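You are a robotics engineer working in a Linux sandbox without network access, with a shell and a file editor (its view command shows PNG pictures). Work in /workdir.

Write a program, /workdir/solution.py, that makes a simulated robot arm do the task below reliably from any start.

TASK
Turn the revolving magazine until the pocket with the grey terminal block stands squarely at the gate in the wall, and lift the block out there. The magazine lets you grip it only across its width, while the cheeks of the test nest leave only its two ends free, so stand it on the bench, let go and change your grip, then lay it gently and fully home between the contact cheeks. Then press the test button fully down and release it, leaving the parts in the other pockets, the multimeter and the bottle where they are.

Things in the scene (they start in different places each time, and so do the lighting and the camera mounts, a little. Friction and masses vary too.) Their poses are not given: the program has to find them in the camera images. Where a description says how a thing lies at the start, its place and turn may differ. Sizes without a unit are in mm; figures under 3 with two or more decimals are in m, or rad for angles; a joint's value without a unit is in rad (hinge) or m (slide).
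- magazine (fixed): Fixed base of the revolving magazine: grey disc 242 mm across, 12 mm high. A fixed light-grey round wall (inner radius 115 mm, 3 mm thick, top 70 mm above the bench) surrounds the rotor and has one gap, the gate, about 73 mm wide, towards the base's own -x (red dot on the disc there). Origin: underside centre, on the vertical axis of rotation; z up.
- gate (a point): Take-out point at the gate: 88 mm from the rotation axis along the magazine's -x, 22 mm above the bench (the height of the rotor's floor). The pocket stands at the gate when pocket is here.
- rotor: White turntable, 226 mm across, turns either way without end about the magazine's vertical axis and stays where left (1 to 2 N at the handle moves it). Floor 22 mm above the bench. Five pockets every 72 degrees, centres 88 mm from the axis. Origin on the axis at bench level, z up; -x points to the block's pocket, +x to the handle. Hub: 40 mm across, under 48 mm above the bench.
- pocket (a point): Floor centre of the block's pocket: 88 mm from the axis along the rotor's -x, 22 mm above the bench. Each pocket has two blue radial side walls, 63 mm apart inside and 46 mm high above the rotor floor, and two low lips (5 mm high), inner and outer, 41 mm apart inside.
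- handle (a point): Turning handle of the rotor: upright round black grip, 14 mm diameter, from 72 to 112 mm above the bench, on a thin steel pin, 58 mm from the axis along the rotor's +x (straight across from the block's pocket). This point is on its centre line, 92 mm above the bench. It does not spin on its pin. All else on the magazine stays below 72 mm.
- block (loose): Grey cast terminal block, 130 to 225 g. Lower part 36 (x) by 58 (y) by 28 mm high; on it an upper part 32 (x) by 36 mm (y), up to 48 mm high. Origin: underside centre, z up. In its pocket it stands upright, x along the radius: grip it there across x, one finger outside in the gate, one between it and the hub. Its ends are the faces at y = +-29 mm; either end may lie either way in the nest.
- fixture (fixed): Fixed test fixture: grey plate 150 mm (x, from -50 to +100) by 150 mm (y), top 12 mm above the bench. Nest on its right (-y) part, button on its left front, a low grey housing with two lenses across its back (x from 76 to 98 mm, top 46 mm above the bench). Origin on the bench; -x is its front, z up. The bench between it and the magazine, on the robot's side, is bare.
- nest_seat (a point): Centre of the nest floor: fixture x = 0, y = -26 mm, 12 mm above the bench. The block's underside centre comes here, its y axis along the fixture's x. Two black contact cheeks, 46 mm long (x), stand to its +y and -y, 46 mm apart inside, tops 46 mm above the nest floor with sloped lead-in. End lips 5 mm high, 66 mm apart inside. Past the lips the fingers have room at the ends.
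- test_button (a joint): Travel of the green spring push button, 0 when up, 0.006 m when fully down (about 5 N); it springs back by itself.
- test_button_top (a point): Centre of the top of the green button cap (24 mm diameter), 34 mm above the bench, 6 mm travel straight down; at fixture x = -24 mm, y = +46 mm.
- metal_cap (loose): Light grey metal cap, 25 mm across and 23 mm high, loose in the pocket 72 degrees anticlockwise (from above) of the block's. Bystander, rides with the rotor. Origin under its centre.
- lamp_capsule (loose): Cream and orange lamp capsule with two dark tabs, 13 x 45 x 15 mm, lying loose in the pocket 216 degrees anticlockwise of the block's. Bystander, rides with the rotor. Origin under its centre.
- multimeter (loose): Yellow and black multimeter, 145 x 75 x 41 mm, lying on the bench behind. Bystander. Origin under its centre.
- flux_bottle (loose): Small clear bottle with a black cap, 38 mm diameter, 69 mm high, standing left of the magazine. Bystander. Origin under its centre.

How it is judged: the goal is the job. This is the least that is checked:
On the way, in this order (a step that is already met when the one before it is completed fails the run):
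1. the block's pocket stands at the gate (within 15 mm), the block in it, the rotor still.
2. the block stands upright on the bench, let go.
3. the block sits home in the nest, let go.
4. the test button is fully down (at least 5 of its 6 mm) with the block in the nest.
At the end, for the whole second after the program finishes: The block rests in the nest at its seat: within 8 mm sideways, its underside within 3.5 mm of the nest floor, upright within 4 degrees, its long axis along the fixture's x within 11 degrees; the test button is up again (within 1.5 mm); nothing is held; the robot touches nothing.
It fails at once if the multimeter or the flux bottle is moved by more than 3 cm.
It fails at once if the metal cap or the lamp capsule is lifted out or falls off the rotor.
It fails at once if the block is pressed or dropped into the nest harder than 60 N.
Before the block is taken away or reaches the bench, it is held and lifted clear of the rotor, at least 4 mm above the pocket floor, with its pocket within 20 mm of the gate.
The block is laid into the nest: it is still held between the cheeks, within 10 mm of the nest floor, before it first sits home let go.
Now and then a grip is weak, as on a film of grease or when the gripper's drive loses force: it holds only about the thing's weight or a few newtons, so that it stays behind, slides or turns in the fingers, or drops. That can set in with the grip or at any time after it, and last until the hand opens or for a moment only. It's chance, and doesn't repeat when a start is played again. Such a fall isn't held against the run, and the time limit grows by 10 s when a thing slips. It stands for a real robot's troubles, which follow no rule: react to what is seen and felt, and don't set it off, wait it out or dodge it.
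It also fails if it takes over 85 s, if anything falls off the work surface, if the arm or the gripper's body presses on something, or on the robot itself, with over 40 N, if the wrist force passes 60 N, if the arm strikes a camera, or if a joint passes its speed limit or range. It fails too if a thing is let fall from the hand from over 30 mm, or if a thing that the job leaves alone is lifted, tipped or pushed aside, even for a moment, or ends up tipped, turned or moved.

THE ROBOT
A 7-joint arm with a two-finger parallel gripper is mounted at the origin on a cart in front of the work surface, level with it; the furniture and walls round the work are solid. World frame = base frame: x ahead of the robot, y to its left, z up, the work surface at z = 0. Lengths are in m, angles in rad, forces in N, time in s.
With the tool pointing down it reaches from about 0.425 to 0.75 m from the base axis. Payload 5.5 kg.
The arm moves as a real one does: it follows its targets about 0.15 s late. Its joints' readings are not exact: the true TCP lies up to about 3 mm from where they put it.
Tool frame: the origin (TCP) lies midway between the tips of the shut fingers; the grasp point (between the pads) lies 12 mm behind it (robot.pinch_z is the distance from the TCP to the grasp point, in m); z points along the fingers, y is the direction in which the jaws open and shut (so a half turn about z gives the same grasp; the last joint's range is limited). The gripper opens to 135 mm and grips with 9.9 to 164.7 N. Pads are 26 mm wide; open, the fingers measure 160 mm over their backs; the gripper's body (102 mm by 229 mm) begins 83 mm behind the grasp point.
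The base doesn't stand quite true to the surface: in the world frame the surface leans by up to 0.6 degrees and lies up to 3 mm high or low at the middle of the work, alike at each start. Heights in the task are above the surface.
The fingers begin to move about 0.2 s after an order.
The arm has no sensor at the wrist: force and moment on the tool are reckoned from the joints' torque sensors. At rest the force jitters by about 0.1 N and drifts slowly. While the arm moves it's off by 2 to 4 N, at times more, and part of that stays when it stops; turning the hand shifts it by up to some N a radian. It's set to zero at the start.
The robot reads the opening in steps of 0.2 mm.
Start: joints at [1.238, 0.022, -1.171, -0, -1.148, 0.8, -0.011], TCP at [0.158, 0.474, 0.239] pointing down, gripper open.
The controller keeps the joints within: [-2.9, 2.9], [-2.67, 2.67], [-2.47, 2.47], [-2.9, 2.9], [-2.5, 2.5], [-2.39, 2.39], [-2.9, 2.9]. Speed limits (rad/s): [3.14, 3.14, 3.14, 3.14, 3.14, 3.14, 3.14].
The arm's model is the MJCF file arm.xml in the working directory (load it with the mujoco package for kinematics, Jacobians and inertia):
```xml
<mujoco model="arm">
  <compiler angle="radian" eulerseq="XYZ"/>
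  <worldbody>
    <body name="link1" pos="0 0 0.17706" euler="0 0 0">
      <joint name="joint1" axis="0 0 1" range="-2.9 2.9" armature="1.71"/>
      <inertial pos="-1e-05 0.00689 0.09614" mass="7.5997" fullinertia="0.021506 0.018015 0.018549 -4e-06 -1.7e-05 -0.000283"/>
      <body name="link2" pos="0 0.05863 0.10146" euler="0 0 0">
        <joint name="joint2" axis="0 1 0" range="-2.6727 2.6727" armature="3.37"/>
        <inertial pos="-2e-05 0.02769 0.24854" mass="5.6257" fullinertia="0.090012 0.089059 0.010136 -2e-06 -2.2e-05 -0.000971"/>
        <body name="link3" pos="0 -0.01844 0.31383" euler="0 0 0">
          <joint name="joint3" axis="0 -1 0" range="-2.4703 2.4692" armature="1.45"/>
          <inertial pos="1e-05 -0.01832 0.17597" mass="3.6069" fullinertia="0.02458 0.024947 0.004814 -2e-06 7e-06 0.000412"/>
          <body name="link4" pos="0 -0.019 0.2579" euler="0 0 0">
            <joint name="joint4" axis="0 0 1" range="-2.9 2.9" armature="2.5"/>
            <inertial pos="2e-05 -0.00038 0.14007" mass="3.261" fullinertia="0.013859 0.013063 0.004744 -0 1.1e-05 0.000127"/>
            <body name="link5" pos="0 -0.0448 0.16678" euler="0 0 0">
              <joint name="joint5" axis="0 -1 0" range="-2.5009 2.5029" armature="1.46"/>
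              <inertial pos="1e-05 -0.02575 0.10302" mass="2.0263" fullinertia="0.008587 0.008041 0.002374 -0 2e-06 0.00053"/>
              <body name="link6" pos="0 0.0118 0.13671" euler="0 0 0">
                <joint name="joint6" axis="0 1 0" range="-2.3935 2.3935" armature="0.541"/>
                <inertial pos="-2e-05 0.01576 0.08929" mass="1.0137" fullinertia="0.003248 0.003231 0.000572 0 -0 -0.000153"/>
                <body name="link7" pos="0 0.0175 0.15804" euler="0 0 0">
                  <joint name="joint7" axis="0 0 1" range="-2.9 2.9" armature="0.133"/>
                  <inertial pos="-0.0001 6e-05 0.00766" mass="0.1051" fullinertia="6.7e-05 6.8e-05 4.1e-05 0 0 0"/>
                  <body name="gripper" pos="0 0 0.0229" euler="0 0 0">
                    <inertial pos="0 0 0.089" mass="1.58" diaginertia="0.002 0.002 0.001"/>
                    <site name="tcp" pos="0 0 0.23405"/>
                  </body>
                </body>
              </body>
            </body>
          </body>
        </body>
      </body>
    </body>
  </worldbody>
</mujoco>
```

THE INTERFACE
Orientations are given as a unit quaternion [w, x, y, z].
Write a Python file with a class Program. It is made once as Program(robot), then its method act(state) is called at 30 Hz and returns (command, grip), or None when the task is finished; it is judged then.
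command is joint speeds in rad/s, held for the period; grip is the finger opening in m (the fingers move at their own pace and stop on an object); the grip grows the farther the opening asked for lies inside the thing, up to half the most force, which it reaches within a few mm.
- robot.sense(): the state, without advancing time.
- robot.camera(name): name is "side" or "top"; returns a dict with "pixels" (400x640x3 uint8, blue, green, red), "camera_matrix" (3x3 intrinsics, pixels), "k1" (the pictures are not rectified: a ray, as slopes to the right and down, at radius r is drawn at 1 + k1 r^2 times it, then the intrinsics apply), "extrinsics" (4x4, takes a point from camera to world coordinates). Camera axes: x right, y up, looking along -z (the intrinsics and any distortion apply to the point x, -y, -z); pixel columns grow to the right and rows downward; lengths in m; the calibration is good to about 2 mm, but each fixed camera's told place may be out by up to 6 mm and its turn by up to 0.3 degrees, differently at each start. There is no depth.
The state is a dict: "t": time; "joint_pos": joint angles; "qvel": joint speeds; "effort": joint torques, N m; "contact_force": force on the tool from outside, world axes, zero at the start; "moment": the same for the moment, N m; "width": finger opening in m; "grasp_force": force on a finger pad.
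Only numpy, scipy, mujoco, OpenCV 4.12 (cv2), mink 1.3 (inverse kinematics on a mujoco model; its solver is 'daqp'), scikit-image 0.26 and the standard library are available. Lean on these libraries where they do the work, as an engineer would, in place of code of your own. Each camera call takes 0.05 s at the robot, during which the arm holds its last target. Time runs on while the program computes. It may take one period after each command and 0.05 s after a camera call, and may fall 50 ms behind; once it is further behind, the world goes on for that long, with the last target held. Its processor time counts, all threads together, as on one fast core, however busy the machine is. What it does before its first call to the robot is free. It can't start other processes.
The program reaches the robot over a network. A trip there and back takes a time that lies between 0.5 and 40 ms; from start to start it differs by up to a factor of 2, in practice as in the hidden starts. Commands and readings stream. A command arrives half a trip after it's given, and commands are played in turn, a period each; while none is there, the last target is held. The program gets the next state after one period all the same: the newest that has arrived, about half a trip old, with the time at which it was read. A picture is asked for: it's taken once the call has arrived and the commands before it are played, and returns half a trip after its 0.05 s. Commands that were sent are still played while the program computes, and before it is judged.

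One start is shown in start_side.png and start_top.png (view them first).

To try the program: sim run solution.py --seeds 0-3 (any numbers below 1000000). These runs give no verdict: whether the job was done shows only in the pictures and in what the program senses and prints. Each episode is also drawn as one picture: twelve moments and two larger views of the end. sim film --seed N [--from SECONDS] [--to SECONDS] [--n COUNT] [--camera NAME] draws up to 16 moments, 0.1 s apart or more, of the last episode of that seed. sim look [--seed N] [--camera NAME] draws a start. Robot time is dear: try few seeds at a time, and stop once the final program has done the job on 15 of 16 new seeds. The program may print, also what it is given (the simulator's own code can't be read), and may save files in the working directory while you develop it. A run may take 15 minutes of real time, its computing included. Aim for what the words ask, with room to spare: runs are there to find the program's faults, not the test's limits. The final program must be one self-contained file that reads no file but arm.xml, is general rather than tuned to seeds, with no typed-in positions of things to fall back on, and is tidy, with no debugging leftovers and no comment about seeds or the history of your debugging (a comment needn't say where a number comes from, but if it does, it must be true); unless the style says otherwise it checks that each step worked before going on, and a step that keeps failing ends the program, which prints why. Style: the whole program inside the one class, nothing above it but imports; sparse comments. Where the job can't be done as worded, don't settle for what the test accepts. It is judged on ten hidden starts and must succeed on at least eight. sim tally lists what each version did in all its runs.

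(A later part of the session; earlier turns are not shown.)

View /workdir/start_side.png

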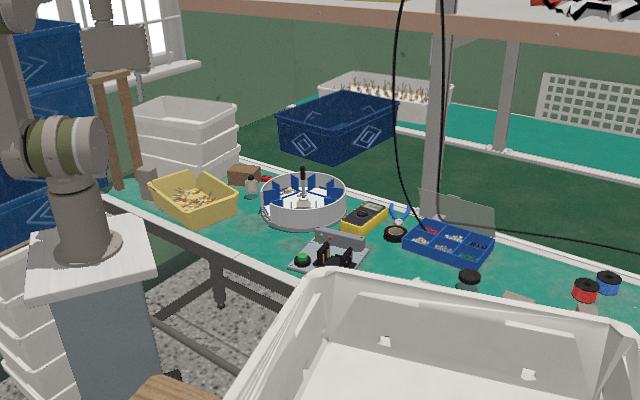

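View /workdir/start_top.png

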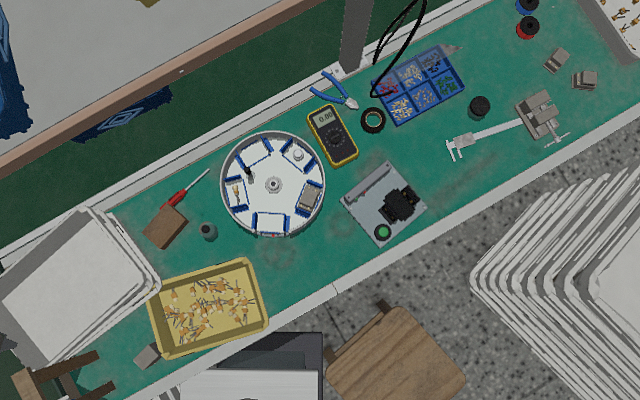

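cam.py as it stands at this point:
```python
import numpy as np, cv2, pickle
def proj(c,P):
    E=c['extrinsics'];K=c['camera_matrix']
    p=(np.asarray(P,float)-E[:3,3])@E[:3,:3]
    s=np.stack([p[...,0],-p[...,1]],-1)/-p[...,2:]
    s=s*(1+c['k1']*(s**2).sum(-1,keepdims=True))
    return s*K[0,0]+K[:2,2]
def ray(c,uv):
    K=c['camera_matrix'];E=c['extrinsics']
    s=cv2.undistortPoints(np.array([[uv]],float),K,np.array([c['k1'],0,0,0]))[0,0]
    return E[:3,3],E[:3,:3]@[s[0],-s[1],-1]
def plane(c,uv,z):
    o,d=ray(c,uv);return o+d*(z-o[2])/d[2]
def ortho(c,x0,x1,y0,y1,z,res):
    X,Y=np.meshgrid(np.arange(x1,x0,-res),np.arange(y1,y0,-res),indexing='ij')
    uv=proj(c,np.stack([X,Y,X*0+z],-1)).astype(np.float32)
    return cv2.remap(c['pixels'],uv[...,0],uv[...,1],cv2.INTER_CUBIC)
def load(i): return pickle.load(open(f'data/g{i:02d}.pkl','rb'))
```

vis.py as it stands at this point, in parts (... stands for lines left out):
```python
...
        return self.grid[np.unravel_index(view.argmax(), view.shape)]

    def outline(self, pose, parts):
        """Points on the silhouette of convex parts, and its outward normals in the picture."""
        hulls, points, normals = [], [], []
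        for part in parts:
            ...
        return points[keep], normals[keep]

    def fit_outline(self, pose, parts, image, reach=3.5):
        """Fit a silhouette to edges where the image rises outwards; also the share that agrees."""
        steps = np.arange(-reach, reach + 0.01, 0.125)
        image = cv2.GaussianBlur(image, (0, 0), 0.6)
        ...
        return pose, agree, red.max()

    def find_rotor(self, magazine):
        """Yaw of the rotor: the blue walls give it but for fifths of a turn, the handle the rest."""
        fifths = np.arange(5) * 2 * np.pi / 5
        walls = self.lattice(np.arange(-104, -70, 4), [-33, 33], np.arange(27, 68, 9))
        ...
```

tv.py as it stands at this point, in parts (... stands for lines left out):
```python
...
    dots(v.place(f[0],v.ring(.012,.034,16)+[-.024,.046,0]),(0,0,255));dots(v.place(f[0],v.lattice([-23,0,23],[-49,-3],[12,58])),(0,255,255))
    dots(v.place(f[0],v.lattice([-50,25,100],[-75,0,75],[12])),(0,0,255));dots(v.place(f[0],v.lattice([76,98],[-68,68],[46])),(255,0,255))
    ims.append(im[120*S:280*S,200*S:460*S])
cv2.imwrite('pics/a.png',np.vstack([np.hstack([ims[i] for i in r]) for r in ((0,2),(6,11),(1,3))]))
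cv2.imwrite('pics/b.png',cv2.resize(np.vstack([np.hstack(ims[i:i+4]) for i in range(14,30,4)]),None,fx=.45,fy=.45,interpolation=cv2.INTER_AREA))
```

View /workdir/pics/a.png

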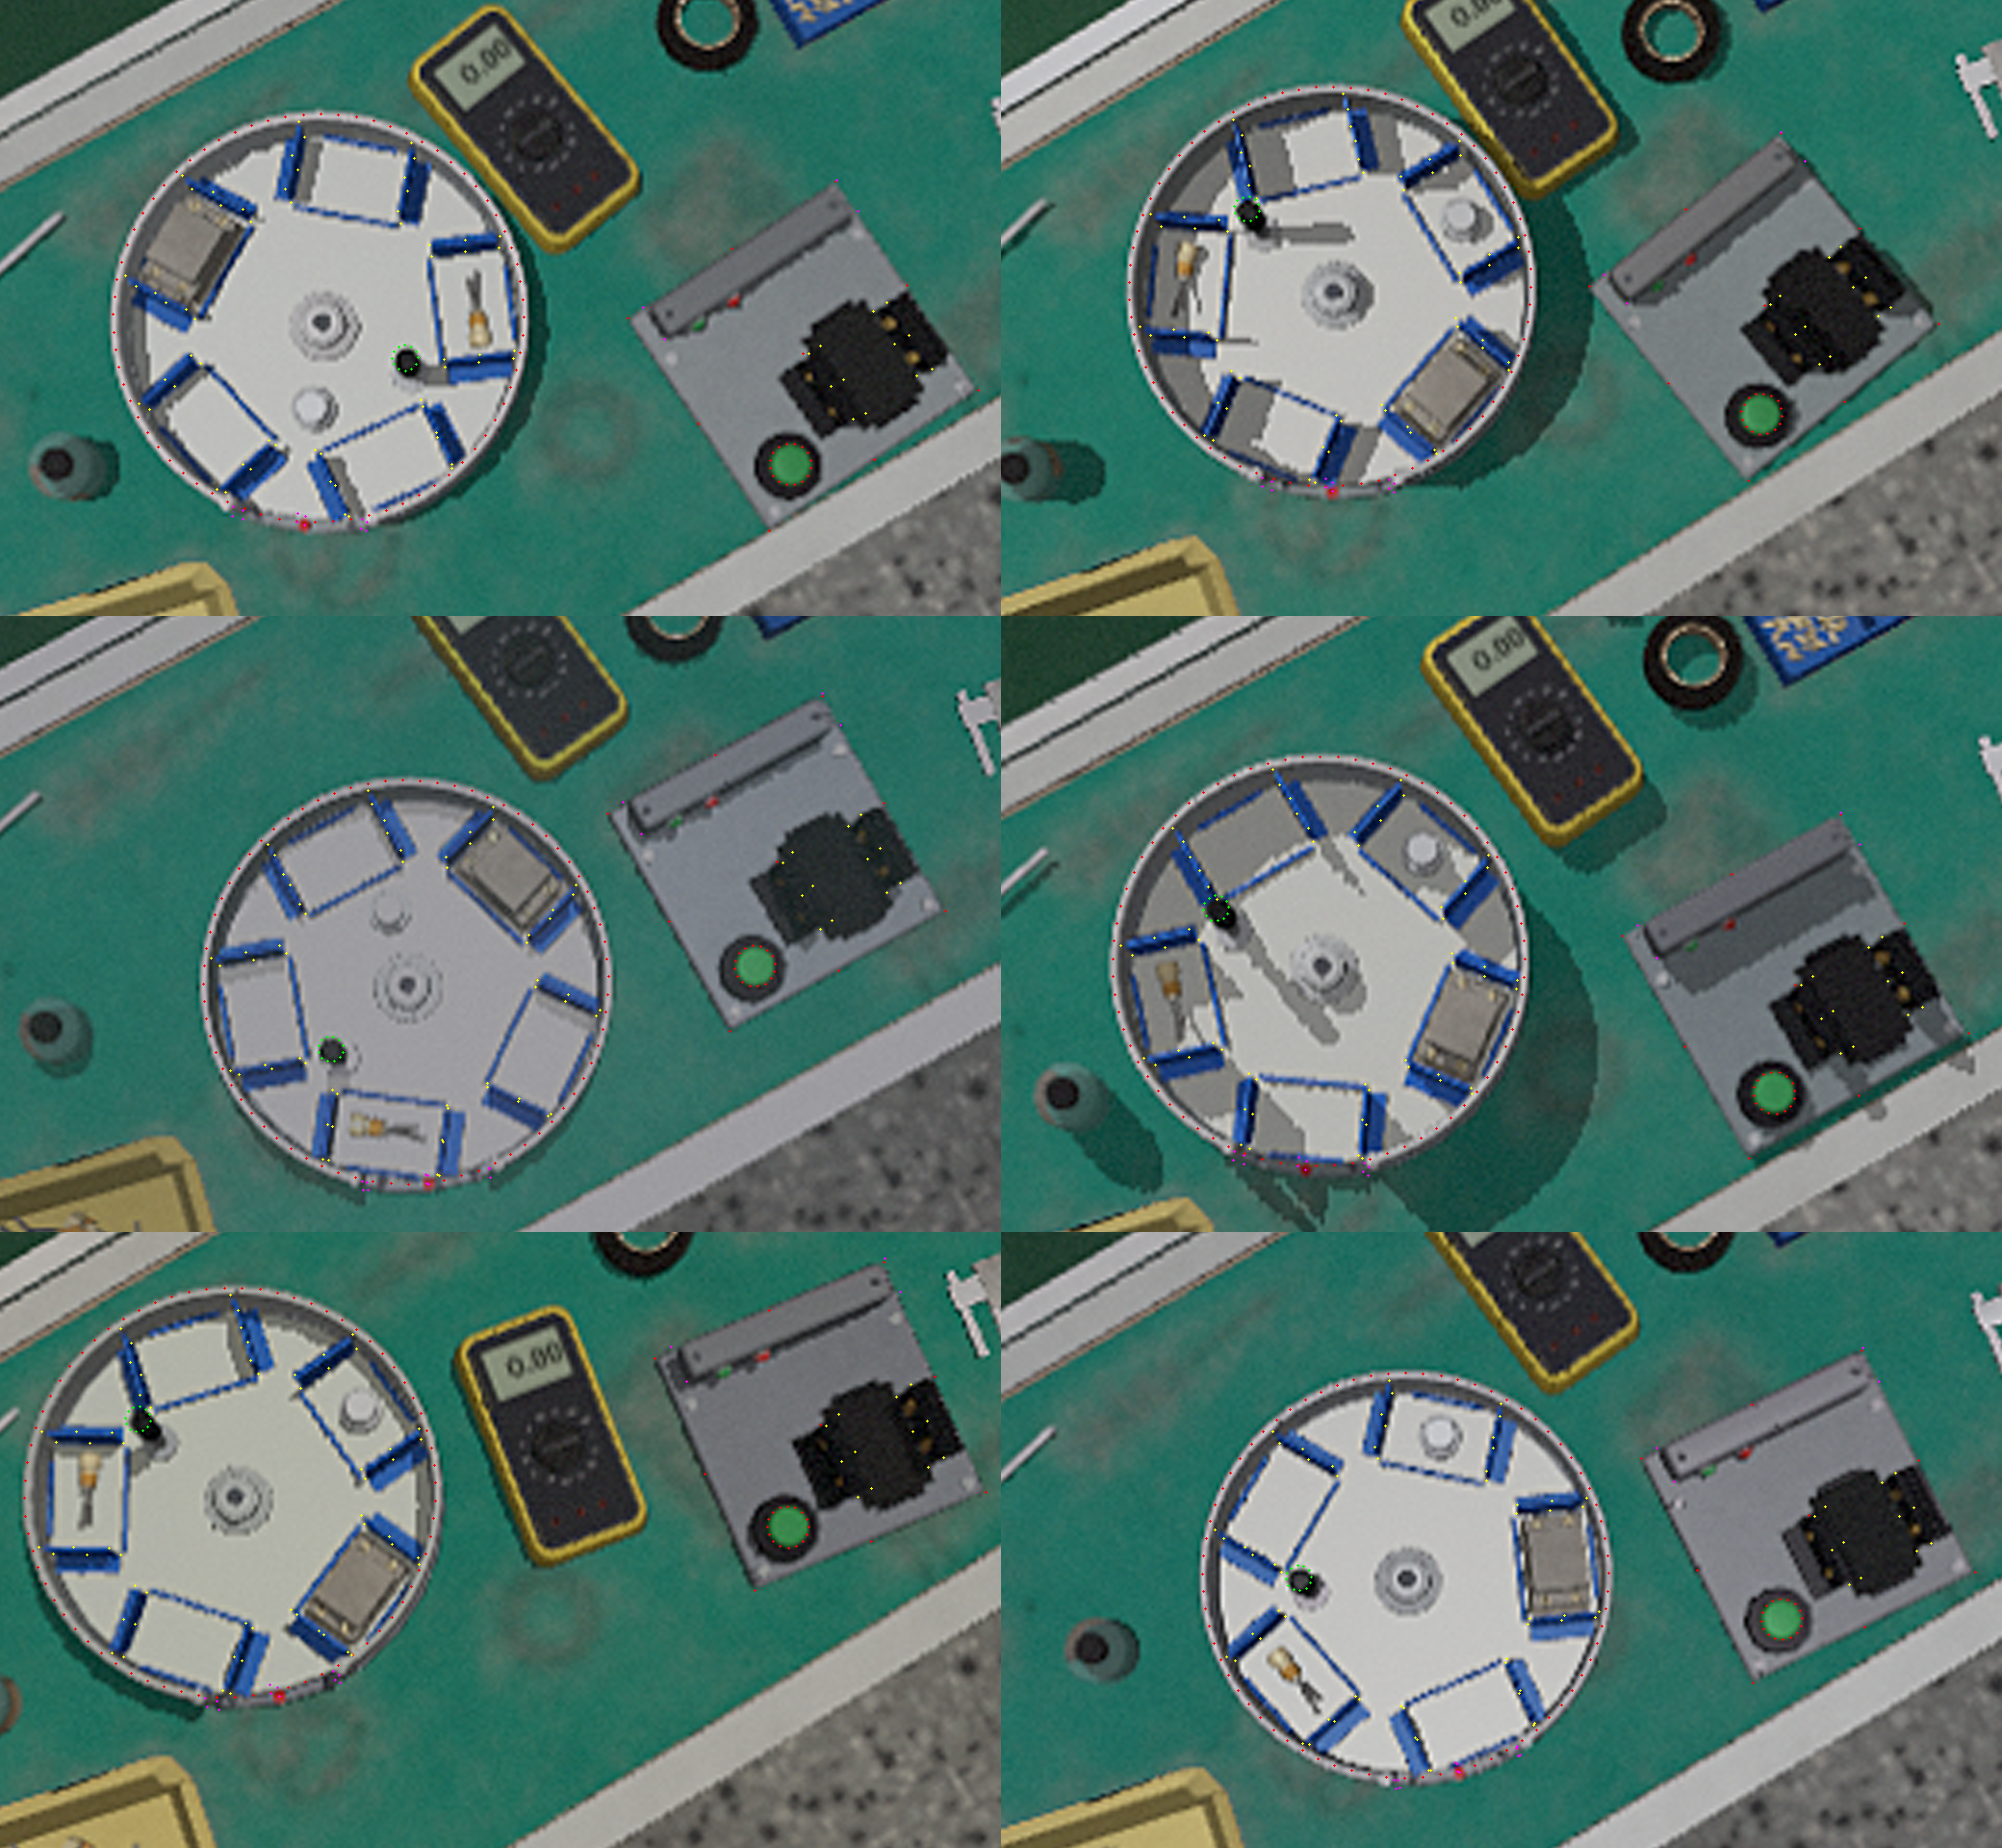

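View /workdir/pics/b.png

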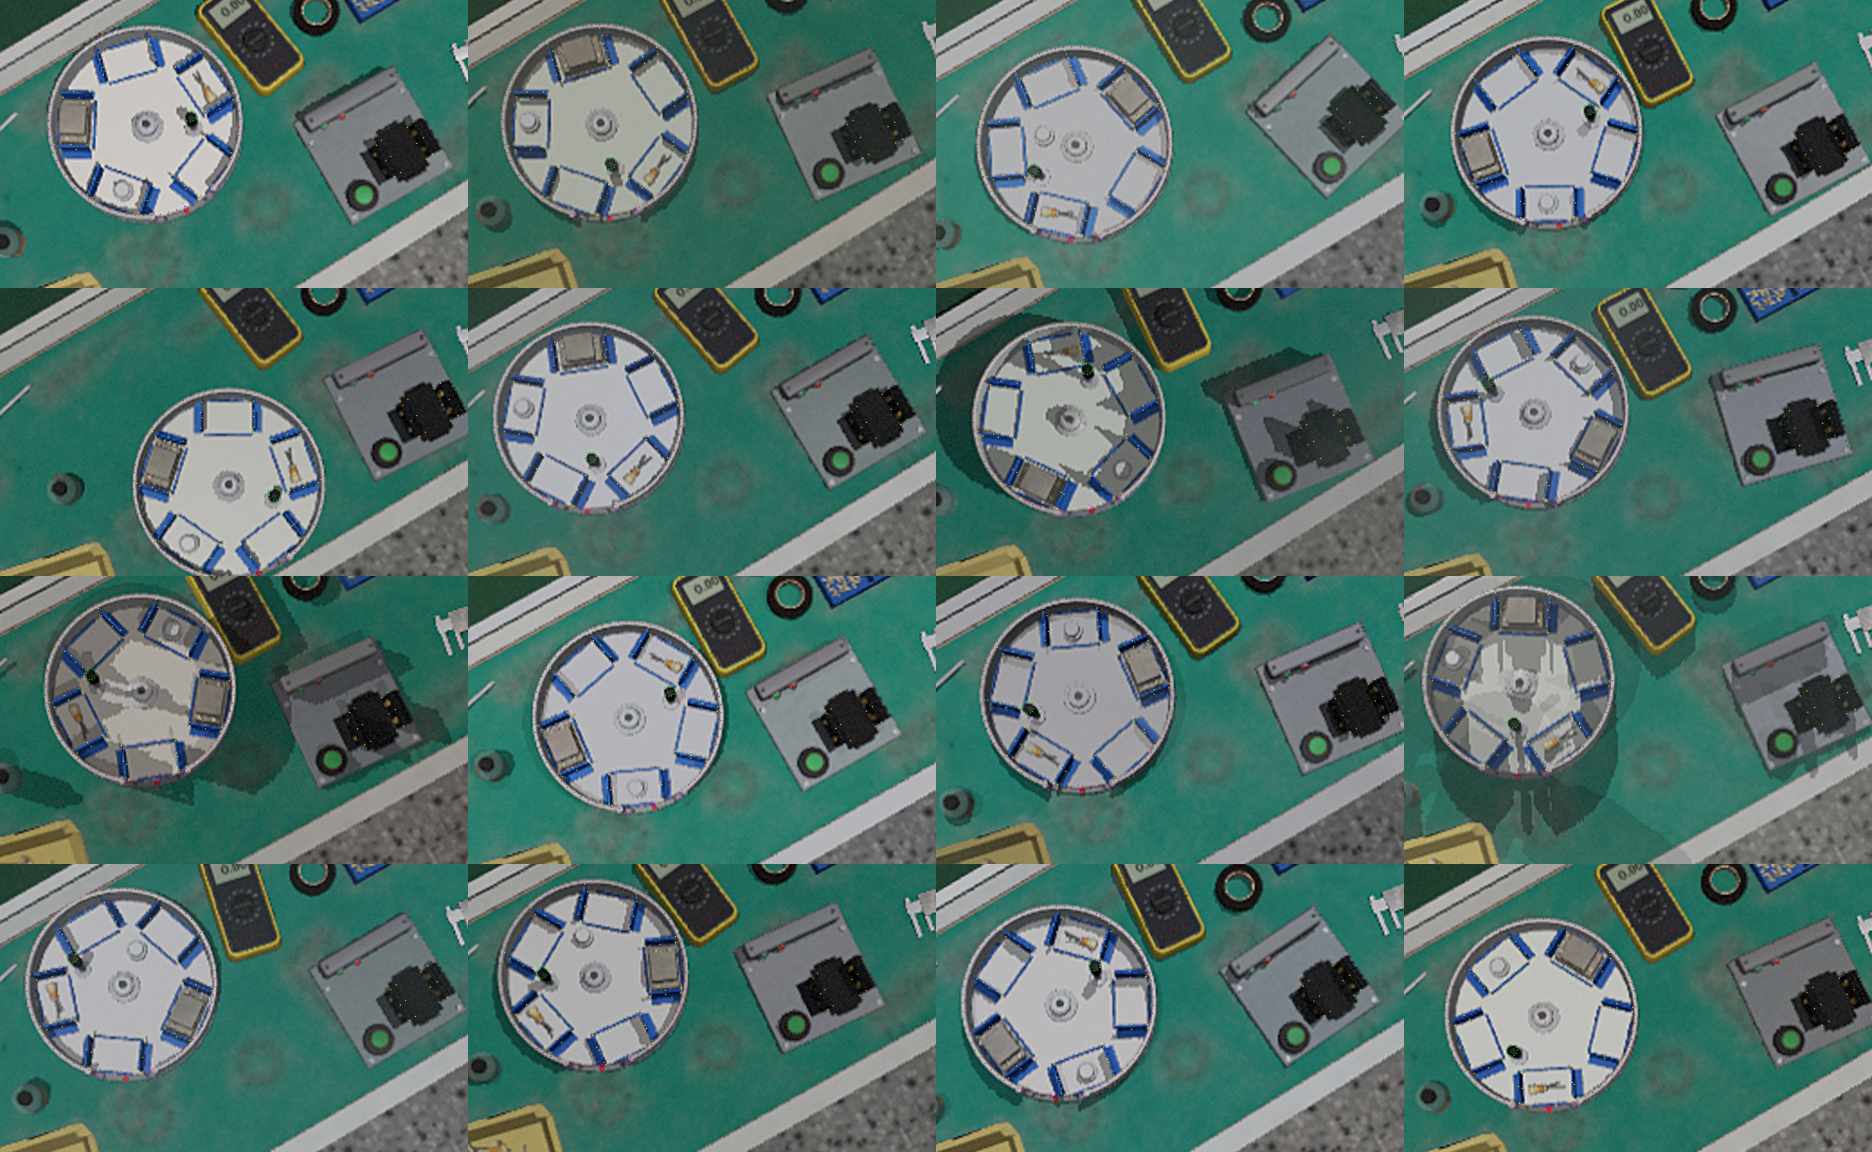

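```bash
cd /workdir; cat > solution.py <<'E'
import cv2
import mink
import mujoco
import numpy as np
from scipy.ndimage import map_coordinates
from scipy.optimize import least_squares


class Program:
    """Takes the terminal block from the magazine, regrips it, lays it in the nest and tests it.

    Things are found in the top camera; touching the magazine's wall ties that camera to the arm.
    A thing's pose is (x, y, yaw) as the camera sees it. The hand's pose is (x, y, z, yaw of the
    jaws' line) in the same frame, z above the bench. The steps are generators of joint speeds.
    """

    DT = 1 / 30
    CELL = 0.002
    SWING_Z = 0.40
    HOVER_Z = 0.135
    HALF_PAD = 0.013
    WALL_RADIUS = 0.118
    WALL_TOP = 0.070
    ROTOR_FLOOR = 0.022
    POCKET = np.array([-0.088, 0, 0.022])
    HANDLE_RADIUS = 0.058
    SEAT = np.array([0, -0.026, 0.012])
    BUTTON = np.array([-0.024, 0.046, 0.034])
    # Height of the fingertips above the block's underside, across its width and on its ends.
    TIPS_ACROSS = 0.033
    TIPS_ENDS = 0.011

    class Failure(Exception):
        pass

    def __init__(self, robot):
        self.robot = robot
        model = mujoco.MjModel.from_xml_path("arm.xml")
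        model.jnt_range[1, 0] = -0.3  # the upper arm must not lean into the furniture behind
        self.target = mink.Configuration(model)
        self.actual = mink.Configuration(model)
        self.tool_task = mink.FrameTask("tcp", "site", position_cost=1.0, orientation_cost=0.5)
        self.posture_task = mink.PostureTask(model, cost=np.array([1, 1, 1, 100, 50, 1, 1]) * 1e-4)
        self.limits = [mink.ConfigurationLimit(model, min_distance_from_limits=0.03),
                       mink.VelocityLimit(model, {f"joint{i}": 2.4 for i in range(1, 8)})]
        self.grid = np.stack(np.meshgrid(np.arange(0.25, 0.85, self.CELL),
                                         np.arange(-0.6, 0.3, self.CELL), indexing="ij"), -1)
        self.block_parts = [self.lattice([-18, 18], [-29, 29], [0, 28]),
                            self.lattice([-16, 16], [-18, 18], [28, 48])]
        self.shift = np.zeros(3)  # from the camera's frame to the arm's
        self.grip = 0.0
        self.state = robot.sense()
        self.target.update(self.state["joint_pos"])
        self.posture_task.set_target(self.state["joint_pos"])
        self.goal = self.hand()
        self.steps = self.job()

    def act(self, state):
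        self.state = state
        speeds = next(self.steps, None)
        return None if speeds is None else (speeds, self.grip)

    def note(self, *a):
        pass

    # ---- geometry

    @staticmethod
    def wrap(angle, period=2 * np.pi):
        return (angle + period / 2) % period - period / 2

    @staticmethod
    def unit(angle):
        return np.stack([np.cos(angle), np.sin(angle)], -1)

    @staticmethod
    def bearing(vector):
        return np.arctan2(vector[1], vector[0])

    @staticmethod
    def place(pose, points):
        """Points of a thing's own frame in the world."""
        c, s = np.cos(pose[2]), np.sin(pose[2])
        return np.asarray(points) @ [[c, s, 0], [-s, c, 0], [0, 0, 1]] + [pose[0], pose[1], 0]

    @staticmethod
    def lattice(xs, ys, zs):
        """All combinations of coordinates given in mm, as points in m."""
        return np.stack(np.meshgrid(xs, ys, zs, indexing="ij"), -1).reshape(-1, 3) / 1000

    def ring(self, radius, z, count=72):
        return np.c_[radius * self.unit(np.arange(count) * 2 * np.pi / count), np.full(count, z)]

    # ---- vision

    def look(self):
        self.picture = self.robot.camera("top")
        b, g, r = cv2.split(self.picture["pixels"].astype(np.float32))
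        self.light = (b + g + r) / 3
        self.green = g - r
        self.mat = np.clip((g - r) / (g + 10), 0, 0.4)
        self.blue = np.clip((b - (g + r) / 2) / (self.light + 20), 0, 0.8) * (b > g)
        self.red = r - np.maximum(g, b)
        self.lime = g - np.maximum(r, b)

    def project(self, points):
        pose, k = self.picture["extrinsics"], self.picture["camera_matrix"]
        p = (points - pose[:3, 3]) @ pose[:3, :3]
        slope = p[..., :2] * [-1, 1] / p[..., 2:]
        slope *= 1 + self.picture["k1"] * (slope ** 2).sum(-1, keepdims=True)
        return slope * [k[0, 0], k[1, 1]] + k[:2, 2]

    @staticmethod
    def pick(image, pixels):
        return map_coordinates(image, [pixels[..., 1], pixels[..., 0]], order=1, mode="nearest")

    def sample(self, image, points):
        return self.pick(image, self.project(points))

    def plan_view(self, image, z):
        """The image resampled on the workspace grid at height z."""
        pixels = self.project(np.dstack([self.grid, np.full(self.grid.shape[:2], z)]))
        return cv2.remap(image, pixels.astype(np.float32), None, cv2.INTER_LINEAR)

    def sample_plan(self, view, points):
        return self.pick(view, ((points[..., :2] - self.grid[0, 0]) / self.CELL)[..., ::-1])

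    def annulus_mean(self, view, inner, outer):
        n = int(outer / self.CELL)
        radius = np.hypot(*np.mgrid[-n:n + 1, -n:n + 1]) * self.CELL
        kernel = ((radius >= inner) & (radius <= outer)).astype(np.float32)
        return cv2.filter2D(view, -1, kernel / kernel.sum())

    def peak(self, view):
        return self.grid[np.unravel_index(view.argmax(), view.shape)]

    def outline(self, pose, parts):
        """Points on the silhouette of convex parts, and its outward normals in the picture."""
        hulls, points, normals = [], [], []
        for part in parts:
            pixels = self.project(self.place(pose, part)).astype(np.float32)
            order = cv2.convexHull(pixels, returnPoints=False)[:, 0]
            hulls.append(pixels[order])
            for i, j in zip(order, np.roll(order, -1)):
                edge = pixels[j] - pixels[i]
                length = np.hypot(*edge)
                count = int(length / 1.5)
                for share in (np.arange(count) + 0.5) / max(count, 1):
                    points.append(part[i] + share * (part[j] - part[i]))
                    normals.append([edge[1] / length, -edge[0] / length])
        points, normals = np.array(points), np.array(normals)
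        outside = self.project(self.place(pose, points)) + 0.2 * normals
        keep = [all(cv2.pointPolygonTest(h, tuple(p), False) < 0 for h in hulls) for p in outside]
        return points[keep], normals[keep]

    def fit_outline(self, pose, parts, image):
        """Fit a silhouette to edges where the image rises outwards; also the share that agrees."""
        steps = np.arange(-3.5, 3.51, 0.125)
        image = cv2.GaussianBlur(image, (0, 0), 0.6)
        for _ in range(3):
            points, normals = self.outline(pose, parts)
            start = self.project(self.place(pose, points))
            line = start[:, None] + steps[:, None] * normals[:, None]
            rise = (self.pick(image, line + 0.7 * normals[:, None])
                    - self.pick(image, line - 0.7 * normals[:, None]))
            found = start + steps[rise.argmax(1), None] * normals
            strong = rise.max(1) > 0.3 * np.percentile(rise.max(1), 75)

            def gaps(x):
                return ((self.project(self.place(x, points)) - found) * normals).sum(1)

            # The fourth unknown is how far blur has moved all the edges outwards.
            pose = least_squares(lambda x: (gaps(x) + x[3]) * strong, np.r_[pose, 0], loss="soft_l1",
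                                 f_scale=0.3, x_scale=[0.002, 0.002, 0.03, 1], max_nfev=12).x[:3]
        return pose, np.mean(strong & (np.abs(gaps(pose)) < 1))

    def find_magazine(self):
        mat, blue = self.plan_view(self.mat, 0.05), self.plan_view(self.blue, 0.05)
        score = (self.annulus_mean(mat, 0.122, 0.134) - self.annulus_mean(mat, 0.104, 0.116)
                 - self.annulus_mean(mat, 0, 0.06))
        score *= self.annulus_mean(blue - mat, 0.07, 0.11) > -0.05
        drum = np.r_[self.ring(self.WALL_RADIUS, self.WALL_TOP), self.ring(0.121, 0.012), self.ring(0.121, 0)]
        pose, agreement = self.fit_outline(np.r_[self.peak(score), 0], [drum], self.green)
        count = 1440
        rim = np.stack([self.ring(r, 0.012, count) for r in np.arange(0.113, 0.1215, 0.001)])
        red = self.sample(self.red, rim + [*pose[:2], 0])
        if agreement < 0.5 or red.max() < 20:
            raise self.Failure("the magazine or its gate mark was not found")
        near = red.max(0).argmax() + np.arange(-20, 21)
        weight = np.clip(red[:, near % count] - 0.3 * red.max(), 0, None).sum(0)
        pose[2] = self.wrap(np.average(near, weights=weight) * 2 * np.pi / count + np.pi)
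        return pose

    def find_rotor(self):
        """Yaw of the rotor: the blue walls give it but for fifths of a turn, the handle the rest."""
        centre = self.magazine[:2]
        fifths = np.arange(5) * 2 * np.pi / 5
        walls = self.lattice(np.arange(-104, -70, 4), [-33, 33], np.arange(27, 68, 9))
        walls = np.concatenate([self.place([0, 0, a], walls) for a in fifths])
        angles = np.radians(np.arange(0, 72, 0.25))
        blue = cv2.GaussianBlur(self.blue, (0, 0), 0.8)
        score = self.sample(blue, np.stack([self.place([*centre, a], walls) for a in angles])).mean(1)
        weight = np.clip(score - 0.8 * score.max(), 0, None)
        angles = np.angle(weight @ np.exp(5j * angles)) / 5 + fifths
        handle = self.lattice([55, 58, 61], [-3, 0, 3], [95, 110])
        light = [self.sample(self.light, self.place([*centre, a], handle)).mean() for a in angles]
        if min(light) > 0.75 * np.median(light):
            raise self.Failure("the rotor's handle was not found")
        return angles[np.argmin(light)]

    def find_fixture(self):
        lime, light = self.plan_view(self.lime, 0.034), self.plan_view(self.light, 0.03)
        button = self.peak(self.annulus_mean(lime, 0, 0.01) - 2 * np.abs(self.annulus_mean(lime, 0.014, 0.018))
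                           - 0.3 * self.annulus_mean(light, 0.014, 0.018))
        plate = self.lattice(np.arange(-45, 96, 10), np.arange(-70, 71, 10), [12])
        nest = self.lattice([-20, 0, 20], [-46, -26, -6], [12])
        poses = [np.r_[button - self.place([0, 0, a], self.BUTTON)[:2], a]
                 for a in np.radians(np.arange(-180, 180, 1.5))]
        pose = min(poses, key=lambda p: self.sample(self.mat, self.place(p, plate)).mean()
                   + self.sample(self.light, self.place(p, nest)).mean() / 255)
        parts = [self.lattice([-50, 100], [-75, 75], [0, 12]), self.lattice([76, 98], [-68, 68], [12, 46])]
        pose, agreement = self.fit_outline(pose, parts, self.green)
        if agreement < 0.5:
            raise self.Failure("the fixture was not found")
        return pose

    def find_spot(self):
        """A pose on the bare bench, on the way to the nest, with room for the fingers of both grips."""
        self.bare = cv2.GaussianBlur(self.plan_view(self.mat, 0), (0, 0), 1)
        bare = (self.bare > 0.25 * np.percentile(self.bare, 85)).astype(np.uint8)
        bare = cv2.morphologyEx(bare, cv2.MORPH_CLOSE, np.ones((3, 3), np.uint8))
        self.room = cv2.distanceTransform(bare, cv2.DIST_L2, 5) * self.CELL
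        places = self.grid[::2, ::2][self.room[::2, ::2] > 0.022]
        reach = np.hypot(*places.T)
        places = places[(reach > 0.42) & (reach < 0.7)]
        ends = [self.place(self.magazine, self.POCKET)[:2], self.place(self.fixture, self.SEAT)[:2]]
        way = sum(np.hypot(*(places - end).T) for end in ends)
        places, way = places[way < 0.6], way[way < 0.6]
        if not len(places):
            raise self.Failure("there is no bare bench to stand the block on")
        footprint = np.r_[self.lattice([-18, 18], [-29, 29], [0]), self.lattice([-36, 36], [-13, 0, 13], [0]),
                          self.lattice([-13, 0, 13], [-50, 50], [0])]
        turns = np.radians(np.arange(-90, 90, 10))
        room = np.array([self.sample_plan(self.room, places[:, None] + self.place(
            [0, 0, self.magazine[2] + turn], footprint)[:, :2]).min(1) for turn in turns])
        score = np.minimum(room, 0.008) * 3 + np.minimum(room, 0.025) - 0.1 * way - 0.002 * np.abs(turns)[:, None]
        i, j = np.unravel_index(score.argmax(), score.shape)
        self.note("spot", places[j], np.degrees(turns[i]), room[i, j], way[j])
        return np.r_[places[j], self.magazine[2] + turns[i]]

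    def find_block_on_bench(self):
        """Pose of the block standing on the mat, or None."""
        now = cv2.GaussianBlur(self.plan_view(self.mat, 0), (0, 0), 1)
        covered = ((now < 0.35 * self.bare) & (self.room > 0.003)).astype(np.uint8)
        covered = cv2.morphologyEx(covered, cv2.MORPH_OPEN, np.ones((5, 5), np.uint8))
        count, labels, stats, _ = cv2.connectedComponentsWithStats(covered)
        best, best_agreement = None, 0.6
        for label in range(1, count):
            if not 0.001 < stats[label, cv2.CC_STAT_AREA] * self.CELL ** 2 < 0.004:
                continue
            centre, _, angle = cv2.minAreaRect(self.grid[labels == label].astype(np.float32))
            eye = self.picture["extrinsics"][:3, 3]
            centre = centre + (eye[:2] - centre) * 0.02 / eye[2]
            for yaw in np.radians([angle, angle + 90]):
                pose, agreement = self.fit_outline(np.r_[centre, yaw], self.block_parts, self.green)
                self.note("block candidate", pose, agreement)
                if agreement > best_agreement:
                    best, best_agreement = pose, agreement
        return best

    # ---- motion

    def hand(self):
        """The hand's pose as the joints read it."""
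        self.actual.update(self.state["joint_pos"])
        frame = self.actual.get_transform_frame_to_world("tcp", "site").as_matrix()
        position, yaw = frame[:3, 3], self.bearing(frame[:2, 1])
        middle = self.bearing(position) + np.pi / 2
        return np.r_[position - self.shift, middle + self.wrap(yaw - middle)]

    def jaw_yaw(self, xy, yaw, turn=0.0):
        """Of the equal grips half a turn apart, the nearest that leaves the wrist room to turn on."""
        middle = self.bearing(xy) + np.pi / 2
        options = middle + self.wrap(yaw - middle, np.pi) + np.pi * np.arange(-1, 2)
        strain = np.maximum(np.abs(options - middle), np.abs(options + turn - middle))
        return options[np.argmin(np.abs(options - self.goal[3]) + 100 * np.maximum(strain - 2.5, 0))]

    def track(self, goal):
        self.goal = np.array(goal, float)
        rotation = mink.SO3.from_rpy_radians(0, np.pi, self.goal[3] - np.pi / 2)
        self.tool_task.set_target(mink.SE3.from_rotation_and_translation(rotation, self.goal[:3] + self.shift))
        speeds = mink.solve_ik(self.target, [self.tool_task, self.posture_task], self.DT, "daqp",
                               damping=1e-5, limits=self.limits)
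        self.target.integrate_inplace(speeds, self.DT)
        return speeds

    def follow(self, path, duration):
        count = max(int(duration / self.DT), 1)
        for u in np.arange(1, count + 1) / count:
            yield self.track(path(u ** 3 * (10 - 15 * u + 6 * u * u)))

    def move(self, xy=None, z=None, yaw=None, speed=0.3):
        start, end = self.goal, self.goal.copy()
        for index, value in ((slice(2), xy), (2, z), (3, yaw)):
            if value is not None:
                end[index] = value
        distance, turn = np.linalg.norm((end - start)[:3]), abs(end[3] - start[3])
        duration = max(distance / speed + 0.3, turn / 1.2 + 0.1)
        yield from self.follow(lambda u: start + u * (end - start), duration)

    def wait(self, duration):
        for _ in range(int(duration / self.DT)):
            yield self.track(self.goal)

    def settle(self, tolerance=0.0015, patience=0.8):
        yield from self.wait(0.2)
        for _ in range(int(patience / self.DT)):
            if np.linalg.norm((self.hand() - self.goal)[:3]) < tolerance:
                return
            yield self.track(self.goal)

    def travel(self, xy, yaw, z=HOVER_Z):
        """Go to a place over the top of everything on the bench."""
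        if self.goal[2] < min(z, self.HOVER_Z) - 0.002:
            yield from self.move(z=min(z, self.HOVER_Z))
        yield from self.move(xy, z, yaw)

    def feel(self, direction, distance, speed, force=4.0, pads=False):
        """Creep until the hand meets something; returns the hand's pose there, or None."""
        direction = np.r_[direction, 0]
        start, pushes = self.goal, []
        for i in range(int((distance / speed + 0.3) / self.DT)):
            pushes.append(-self.state["contact_force"] @ direction[:3])
            if pushes[-1] - np.median(pushes[-20:]) > force or (pads and self.state["grasp_force"] > 1):
                touch = self.hand()
                yield self.track(self.goal + direction * ((touch - self.goal) @ direction))
                return touch
            yield self.track(start + direction * min((i + 1) * speed * self.DT, distance))
        return None

    def set_jaws(self, opening, speed=0.08):
        self.grip = self.state["width"]
        while self.grip != opening:
            self.grip = float(np.clip(opening, self.grip - speed * self.DT, self.grip + speed * self.DT))
            yield self.track(self.goal)
        yield from self.wait(0.35)

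    def step_back_and_look(self, opening):
        azimuth = self.bearing(self.spot)
        xy = 0.34 * self.unit(azimuth)
        yield from self.move(z=self.HOVER_Z)
        self.grip = opening
        yield from self.move(xy, yaw=self.jaw_yaw(xy, azimuth + np.pi / 2))
        yield from self.wait(0.15)
        self.look()

    # ---- the job

    def swing_in(self, xy, yaw):
        """From the start, high over the things stacked on the bench."""
        yield from self.move(z=self.SWING_Z)
        start = np.array([np.hypot(*self.goal[:2]), self.bearing(self.goal), self.goal[3]])
        end = np.array([np.hypot(*xy), self.bearing(xy), yaw])

        def path(u):
            radius, azimuth, jaws = start + u * (end - start)
            return np.r_[radius * self.unit(azimuth), self.SWING_Z - 0.15 * u ** 6, jaws]

        yield from self.follow(path, abs(end[1] - start[1]) / 0.9 + 0.2)

    def calibrate(self):
        """Touch the magazine's wall from two sides and from above to find the camera's error."""
        centre, reach = self.magazine[:2], self.WALL_RADIUS + self.HALF_PAD
        angles = self.magazine[2] + np.pi + np.radians([35, 120])
        touches = []
        for angle in angles:
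            xy = centre + (reach + 0.02) * self.unit(angle)
            if not touches:
                yield from self.swing_in(xy, self.bearing(xy) + np.pi / 2
                                         + self.wrap(angle - self.bearing(xy) + 0.7, np.pi) - 0.7)
                yield from self.move(z=self.WALL_TOP - 0.011)
            else:
                yaw = self.goal[3] - angles[0]
                yield from self.follow(lambda u: np.r_[
                    centre + (reach + 0.02) * self.unit(a := angles[0] + u * (angle - angles[0])),
                    self.goal[2], yaw + a], 1.4)
            yield from self.wait(0.1)
            touch = yield from self.feel([*-self.unit(angle), 0], 0.04, 0.022, force=5, pads=True)
            if touch is None:
                raise self.Failure("the magazine's wall was not felt where the camera shows it")
            touches.append((touch[:2] - centre) @ self.unit(angle) - reach)
            self.note("touch", touch, touches[-1])
            if len(touches) == 1:
                yield from self.move(xy)
        error = np.linalg.solve(self.unit(angles), touches)
        yield from self.move(centre + error + (reach + 0.004) * self.unit(angles[1]), self.WALL_TOP + 0.002)
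        yield from self.move(z=self.WALL_TOP + 0.01)
        yield from self.move(centre + error + (self.WALL_RADIUS + 0.006) * self.unit(angles[1]))
        touch = yield from self.feel([0, 0, -1], 0.018, 0.009, pads=True)
        if touch is None:
            raise self.Failure("the top of the magazine's wall was not felt")
        self.shift = np.r_[error, touch[2] - self.WALL_TOP]
        self.goal[:3] -= self.shift
        self.note("shift", self.shift)

    def turn_rotor(self, rotor):
        """Lead the handle round between jaws that stay just clear of it."""
        centre, play = self.magazine[:2], 0.001
        turn = self.wrap(self.magazine[2] - rotor)
        xy = centre + self.HANDLE_RADIUS * self.unit(rotor)
        yaw = self.jaw_yaw(centre, rotor + np.pi / 2, turn)
        yield from self.move(z=self.HOVER_Z)
        self.grip = 0.04
        yield from self.move(xy, yaw=yaw)
        yield from self.move(z=0.086, speed=0.12)
        yield from self.set_jaws(0.014 + 2 * play)
        turn += np.sign(turn) * play / self.HANDLE_RADIUS
        yield from self.follow(lambda u: np.r_[centre + self.HANDLE_RADIUS * self.unit(rotor + u * turn),
                                               0.086, yaw + u * turn], abs(turn) / 0.9 + 0.6)
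        yield from self.settle(patience=0.3)
        self.note("turned", self.hand() - self.goal)
        yield from self.set_jaws(0.036)

    def bring_pocket_to_gate(self):
        rotor = self.find_rotor() if self.rotor is None else self.rotor
        self.rotor = None
        for _ in range(3):
            if abs(self.wrap(rotor - self.magazine[2])) < np.radians(2.5):
                return rotor
            yield from self.turn_rotor(rotor)
            yield from self.step_back_and_look(0.05)
            rotor = self.find_rotor()
            self.note("rotor error", np.degrees(self.wrap(rotor - self.magazine[2])))
        if abs(self.wrap(rotor - self.magazine[2])) > np.radians(4):
            raise self.Failure("the pocket will not stand at the gate")
        return rotor

    def grasp(self, xy, yaw, z, width):
        self.grip = width + 0.018
        yield from self.move(xy, yaw=yaw)
        yield from self.move(z=z, speed=0.16)
        yield from self.settle()
        yield from self.set_jaws(width - 0.006, speed=0.05)
        self.held_width = width
        self.note("grasp", self.hand() - self.goal, self.state["width"], self.state["grasp_force"])
        return self.holding()

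    def holding(self):
        return abs(self.state["width"] - self.held_width) < 0.003

    def lower(self, z):
        """Lower the block until it is felt to stand; returns how far above z that was."""
        yield from self.move(z=z + 0.02, speed=0.15)
        yield from self.wait(0.1)
        touch = yield from self.feel([0, 0, -1], 0.025, 0.011)
        self.note("lowered", None if touch is None else touch - self.goal, self.hand()[2] - z, self.state["width"], self.state["grasp_force"])
        return self.hand()[2] - z

    def release(self):
        yield from self.set_jaws(self.held_width + 0.016)

    def move_block_to_bench(self, rotor):
        pocket = self.place([*self.magazine[:2], rotor], self.POCKET)
        turn = self.spot[2] - rotor
        yaw = self.jaw_yaw(pocket, rotor, turn)
        held = yield from self.grasp(pocket[:2], yaw, self.ROTOR_FLOOR + self.TIPS_ACROSS, 0.032)
        yield from self.move(z=self.WALL_TOP + 0.016 + self.TIPS_ACROSS, speed=0.1)
        yield from self.move(self.spot[:2], yaw=yaw + turn, speed=0.2)
        yield from self.lower(self.TIPS_ACROSS)
        self.note("set down at", self.hand())
        yield from self.release()

    def move_block_to_nest(self, block):
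        seat = self.place(self.fixture, self.SEAT)
        turn = self.wrap(self.fixture[2] - block[2] - np.pi / 2, np.pi)
        yaw = self.jaw_yaw(block, block[2] + np.pi / 2, turn)
        held = yield from self.grasp(block[:2], yaw, self.TIPS_ENDS, 0.058)
        tips = self.hand()[2]
        yield from self.move(z=0.058 + 0.016 + tips, speed=0.15)
        yield from self.move(seat[:2], yaw=yaw + turn, speed=0.2)
        yield from self.settle()
        yield from self.lower(seat[2] + tips)
        yield from self.release()

    def press_button(self):
        top = self.place(self.fixture, self.BUTTON)
        self.grip = 0.0
        yield from self.move(top[:2], yaw=self.jaw_yaw(top, self.fixture[2] + np.pi / 2))
        yield from self.move(z=top[2] + 0.006, speed=0.16)
        yield from self.settle()
        touch = yield from self.feel([0, 0, -1], 0.018, 0.008, force=9)
        self.note("button", touch, self.hand()[2] - top[2])
        yield from self.wait(0.3)
        self.note("button", self.hand()[2] - top[2], self.state["grasp_force"])
        yield from self.move(z=self.HOVER_Z)

    def job(self):
        try:
            self.look()
            self.magazine, self.fixture = self.find_magazine(), self.find_fixture()
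            self.rotor, self.spot = self.find_rotor(), self.find_spot()
            yield from self.calibrate()
            rotor = yield from self.bring_pocket_to_gate()
            yield from self.move_block_to_bench(rotor)
            yield from self.step_back_and_look(0.076)
            block = self.find_block_on_bench()
            if block is None:
                raise self.Failure("block lost")
            yield from self.move_block_to_nest(block)
            yield from self.step_back_and_look(0)
            yield from self.press_button()
            yield from self.wait(0.3)
        except self.Failure as failure:
            print("Stopped:", failure)
E
cat > dev.py <<'E'
import sys
s=open('solution.py').read()
s+='''

import pickle, os
np.set_printoptions(precision=4,suppress=True,linewidth=200)
class Program(Program):
    def __init__(s,r):
        s.log=[];s.pics=[];s.notes=[]
        super().__init__(r)
    def note(s,*a):
        print('%.1f'%s.state['t'],*[np.round(x,4) if isinstance(x,float) else x for x in a]); s.notes.append((s.state['t'],a))
    def look(s):
        super().look(); s.pics.append((s.state['t'],s.picture))
    def act(s,st):
        r=super().act(st)
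        s.log.append(np.r_[st['t'],s.goal,s.hand(),st['contact_force'],st['width'],st['grasp_force'],s.grip,st['joint_pos']])
        if r is None or st['t']>83 and len(s.log)%30==0:
            os.makedirs('runs',exist_ok=True)
            if not hasattr(s,'fn'): s.fn='runs/r%03d.pkl'%len(os.listdir('runs')); print(s.fn)
            pickle.dump((np.array(s.log),s.pics,s.notes),open(s.fn,'wb'))
        return r
'''
if len(sys.argv)>1: s+=open(sys.argv[1]).read()
open('devrun.py','w').write(s)
E
cat > ts.py <<'E'
from cam import load; import solution,time,numpy as np,cv2
np.set_printoptions(precision=3,suppress=True,linewidth=200)
class R:
    def sense(s): return s.d['state']
    def camera(s,n): return s.d[n][0]
r=R();ims=[]
for i in range(30):
    r.d=load(i);p=solution.Program(r);p.note=lambda *a:print(i,*a)
    t=time.process_time();p.look();p.magazine,p.fixture=p.find_magazine(),p.find_fixture();sp=p.find_spot();t=time.process_time()-t
    im=p.plan_view(p.picture['pixels'],0);im[p.room==0]//=2
    for P in (p.lattice([-36,36],[-13,13],[0]),p.lattice([-13,13],[-50,50],[0]),p.lattice([-18,18],[-29,29],[0])):
        q=((p.place(sp,P)[:,:2]-p.grid[0,0])/p.CELL)[[0,1,3,2],::-1];cv2.polylines(im,[q.round().astype(np.int32)],True,(0,255,255))
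    ims.append(im[20:260,60:380][::-1,::-1])
print(t)
cv2.imwrite('pics/a.png',np.vstack([np.hstack(ims[i:i+5]) for i in range(0,30,5)]))
E
python ts.py
```

View /workdir/pics/a.png

```text
0 spot [ 0.45 -0.22] 10.0 0.026299134 0.3469085033347876
1 spot [ 0.454 -0.184] 0.0 0.026141273 0.3954621447719364
2 spot [ 0.446 -0.216] 20.0 0.024325855 0.32573365845601177
3 spot [ 0.45  -0.268] 50.0 0.008021831 0.2854727582944479
4 spot [ 0.518 -0.228] 0.0 0.026362566 0.3530226356682035
5 spot [ 0.45 -0.18] 0.0 0.02579535 0.30991674797367325
6 spot [ 0.682 -0.084] -29.999999999999996 0.021315556 0.5936410064077283
7 spot [ 0.518 -0.248] 0.0 0.02673714 0.3733189529359979
8 spot [ 0.482 -0.248] 0.0 0.025304427 0.30591826956960827
9 spot [ 0.474 -0.196] 0.0 0.027232416 0.30384913827100046
10 spot [ 0.458 -0.232] 10.0 0.02621267 0.32500309206818523
11 spot [ 0.446 -0.224] 29.999999999999996 0.025083052 0.3365363575609862
12 spot [ 0.518 -0.24 ] 0.0 0.026076663 0.3828666532903318
13 spot [ 0.678 -0.088] -20.0 0.015524117 0.5973443913916547
14 spot [ 0.49  -0.212] 0.0 0.025799712 0.29614785815932987
15 spot [ 0.478 -0.22 ] 0.0 0.024880115 0.344351441903294
16 spot [ 0.514 -0.24 ] 0.0 0.024979388 0.38126629423076963
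17 spot [ 0.482 -0.24 ] 0.0 0.026068483 0.349928689438722
18 spot [ 0.662 -0.1  ] -40.0 0.02151792 0.5945288114639542
19 spot [ 0.53  -0.224] 0.0 0.025805516 0.38173954559500145
20 spot [ 0.466 -0.232] 0.0 0.02561531 0.32086899095616733
21 spot [ 0.53  -0.236] 0.0 0.025291389 0.36572131215908915
22 spot [ 0.462 -0.224] 0.0 0.026335705 0.30719222170557237
23 spot [ 0.462 -0.228] 0.0 0.025364963 0.30045555661547807
24 spot [ 0.494 -0.224] 0.0 0.025304083 0.36088611996685926
25 spot [ 0.53  -0.244] 0.0 0.03497401 0.39634548986644075
26 spot [ 0.53  -0.232] 0.0 0.025090858 0.37909726823304607
27 spot [ 0.49  -0.216] 20.0 0.026643438 0.3252384144531019
28 spot [ 0.486 -0.236] 0.0 0.02656528 0.36701883358830467
29 spot [ 0.522 -0.244] 0.0 0.025709435 0.3769109885946517
0.180851251
```

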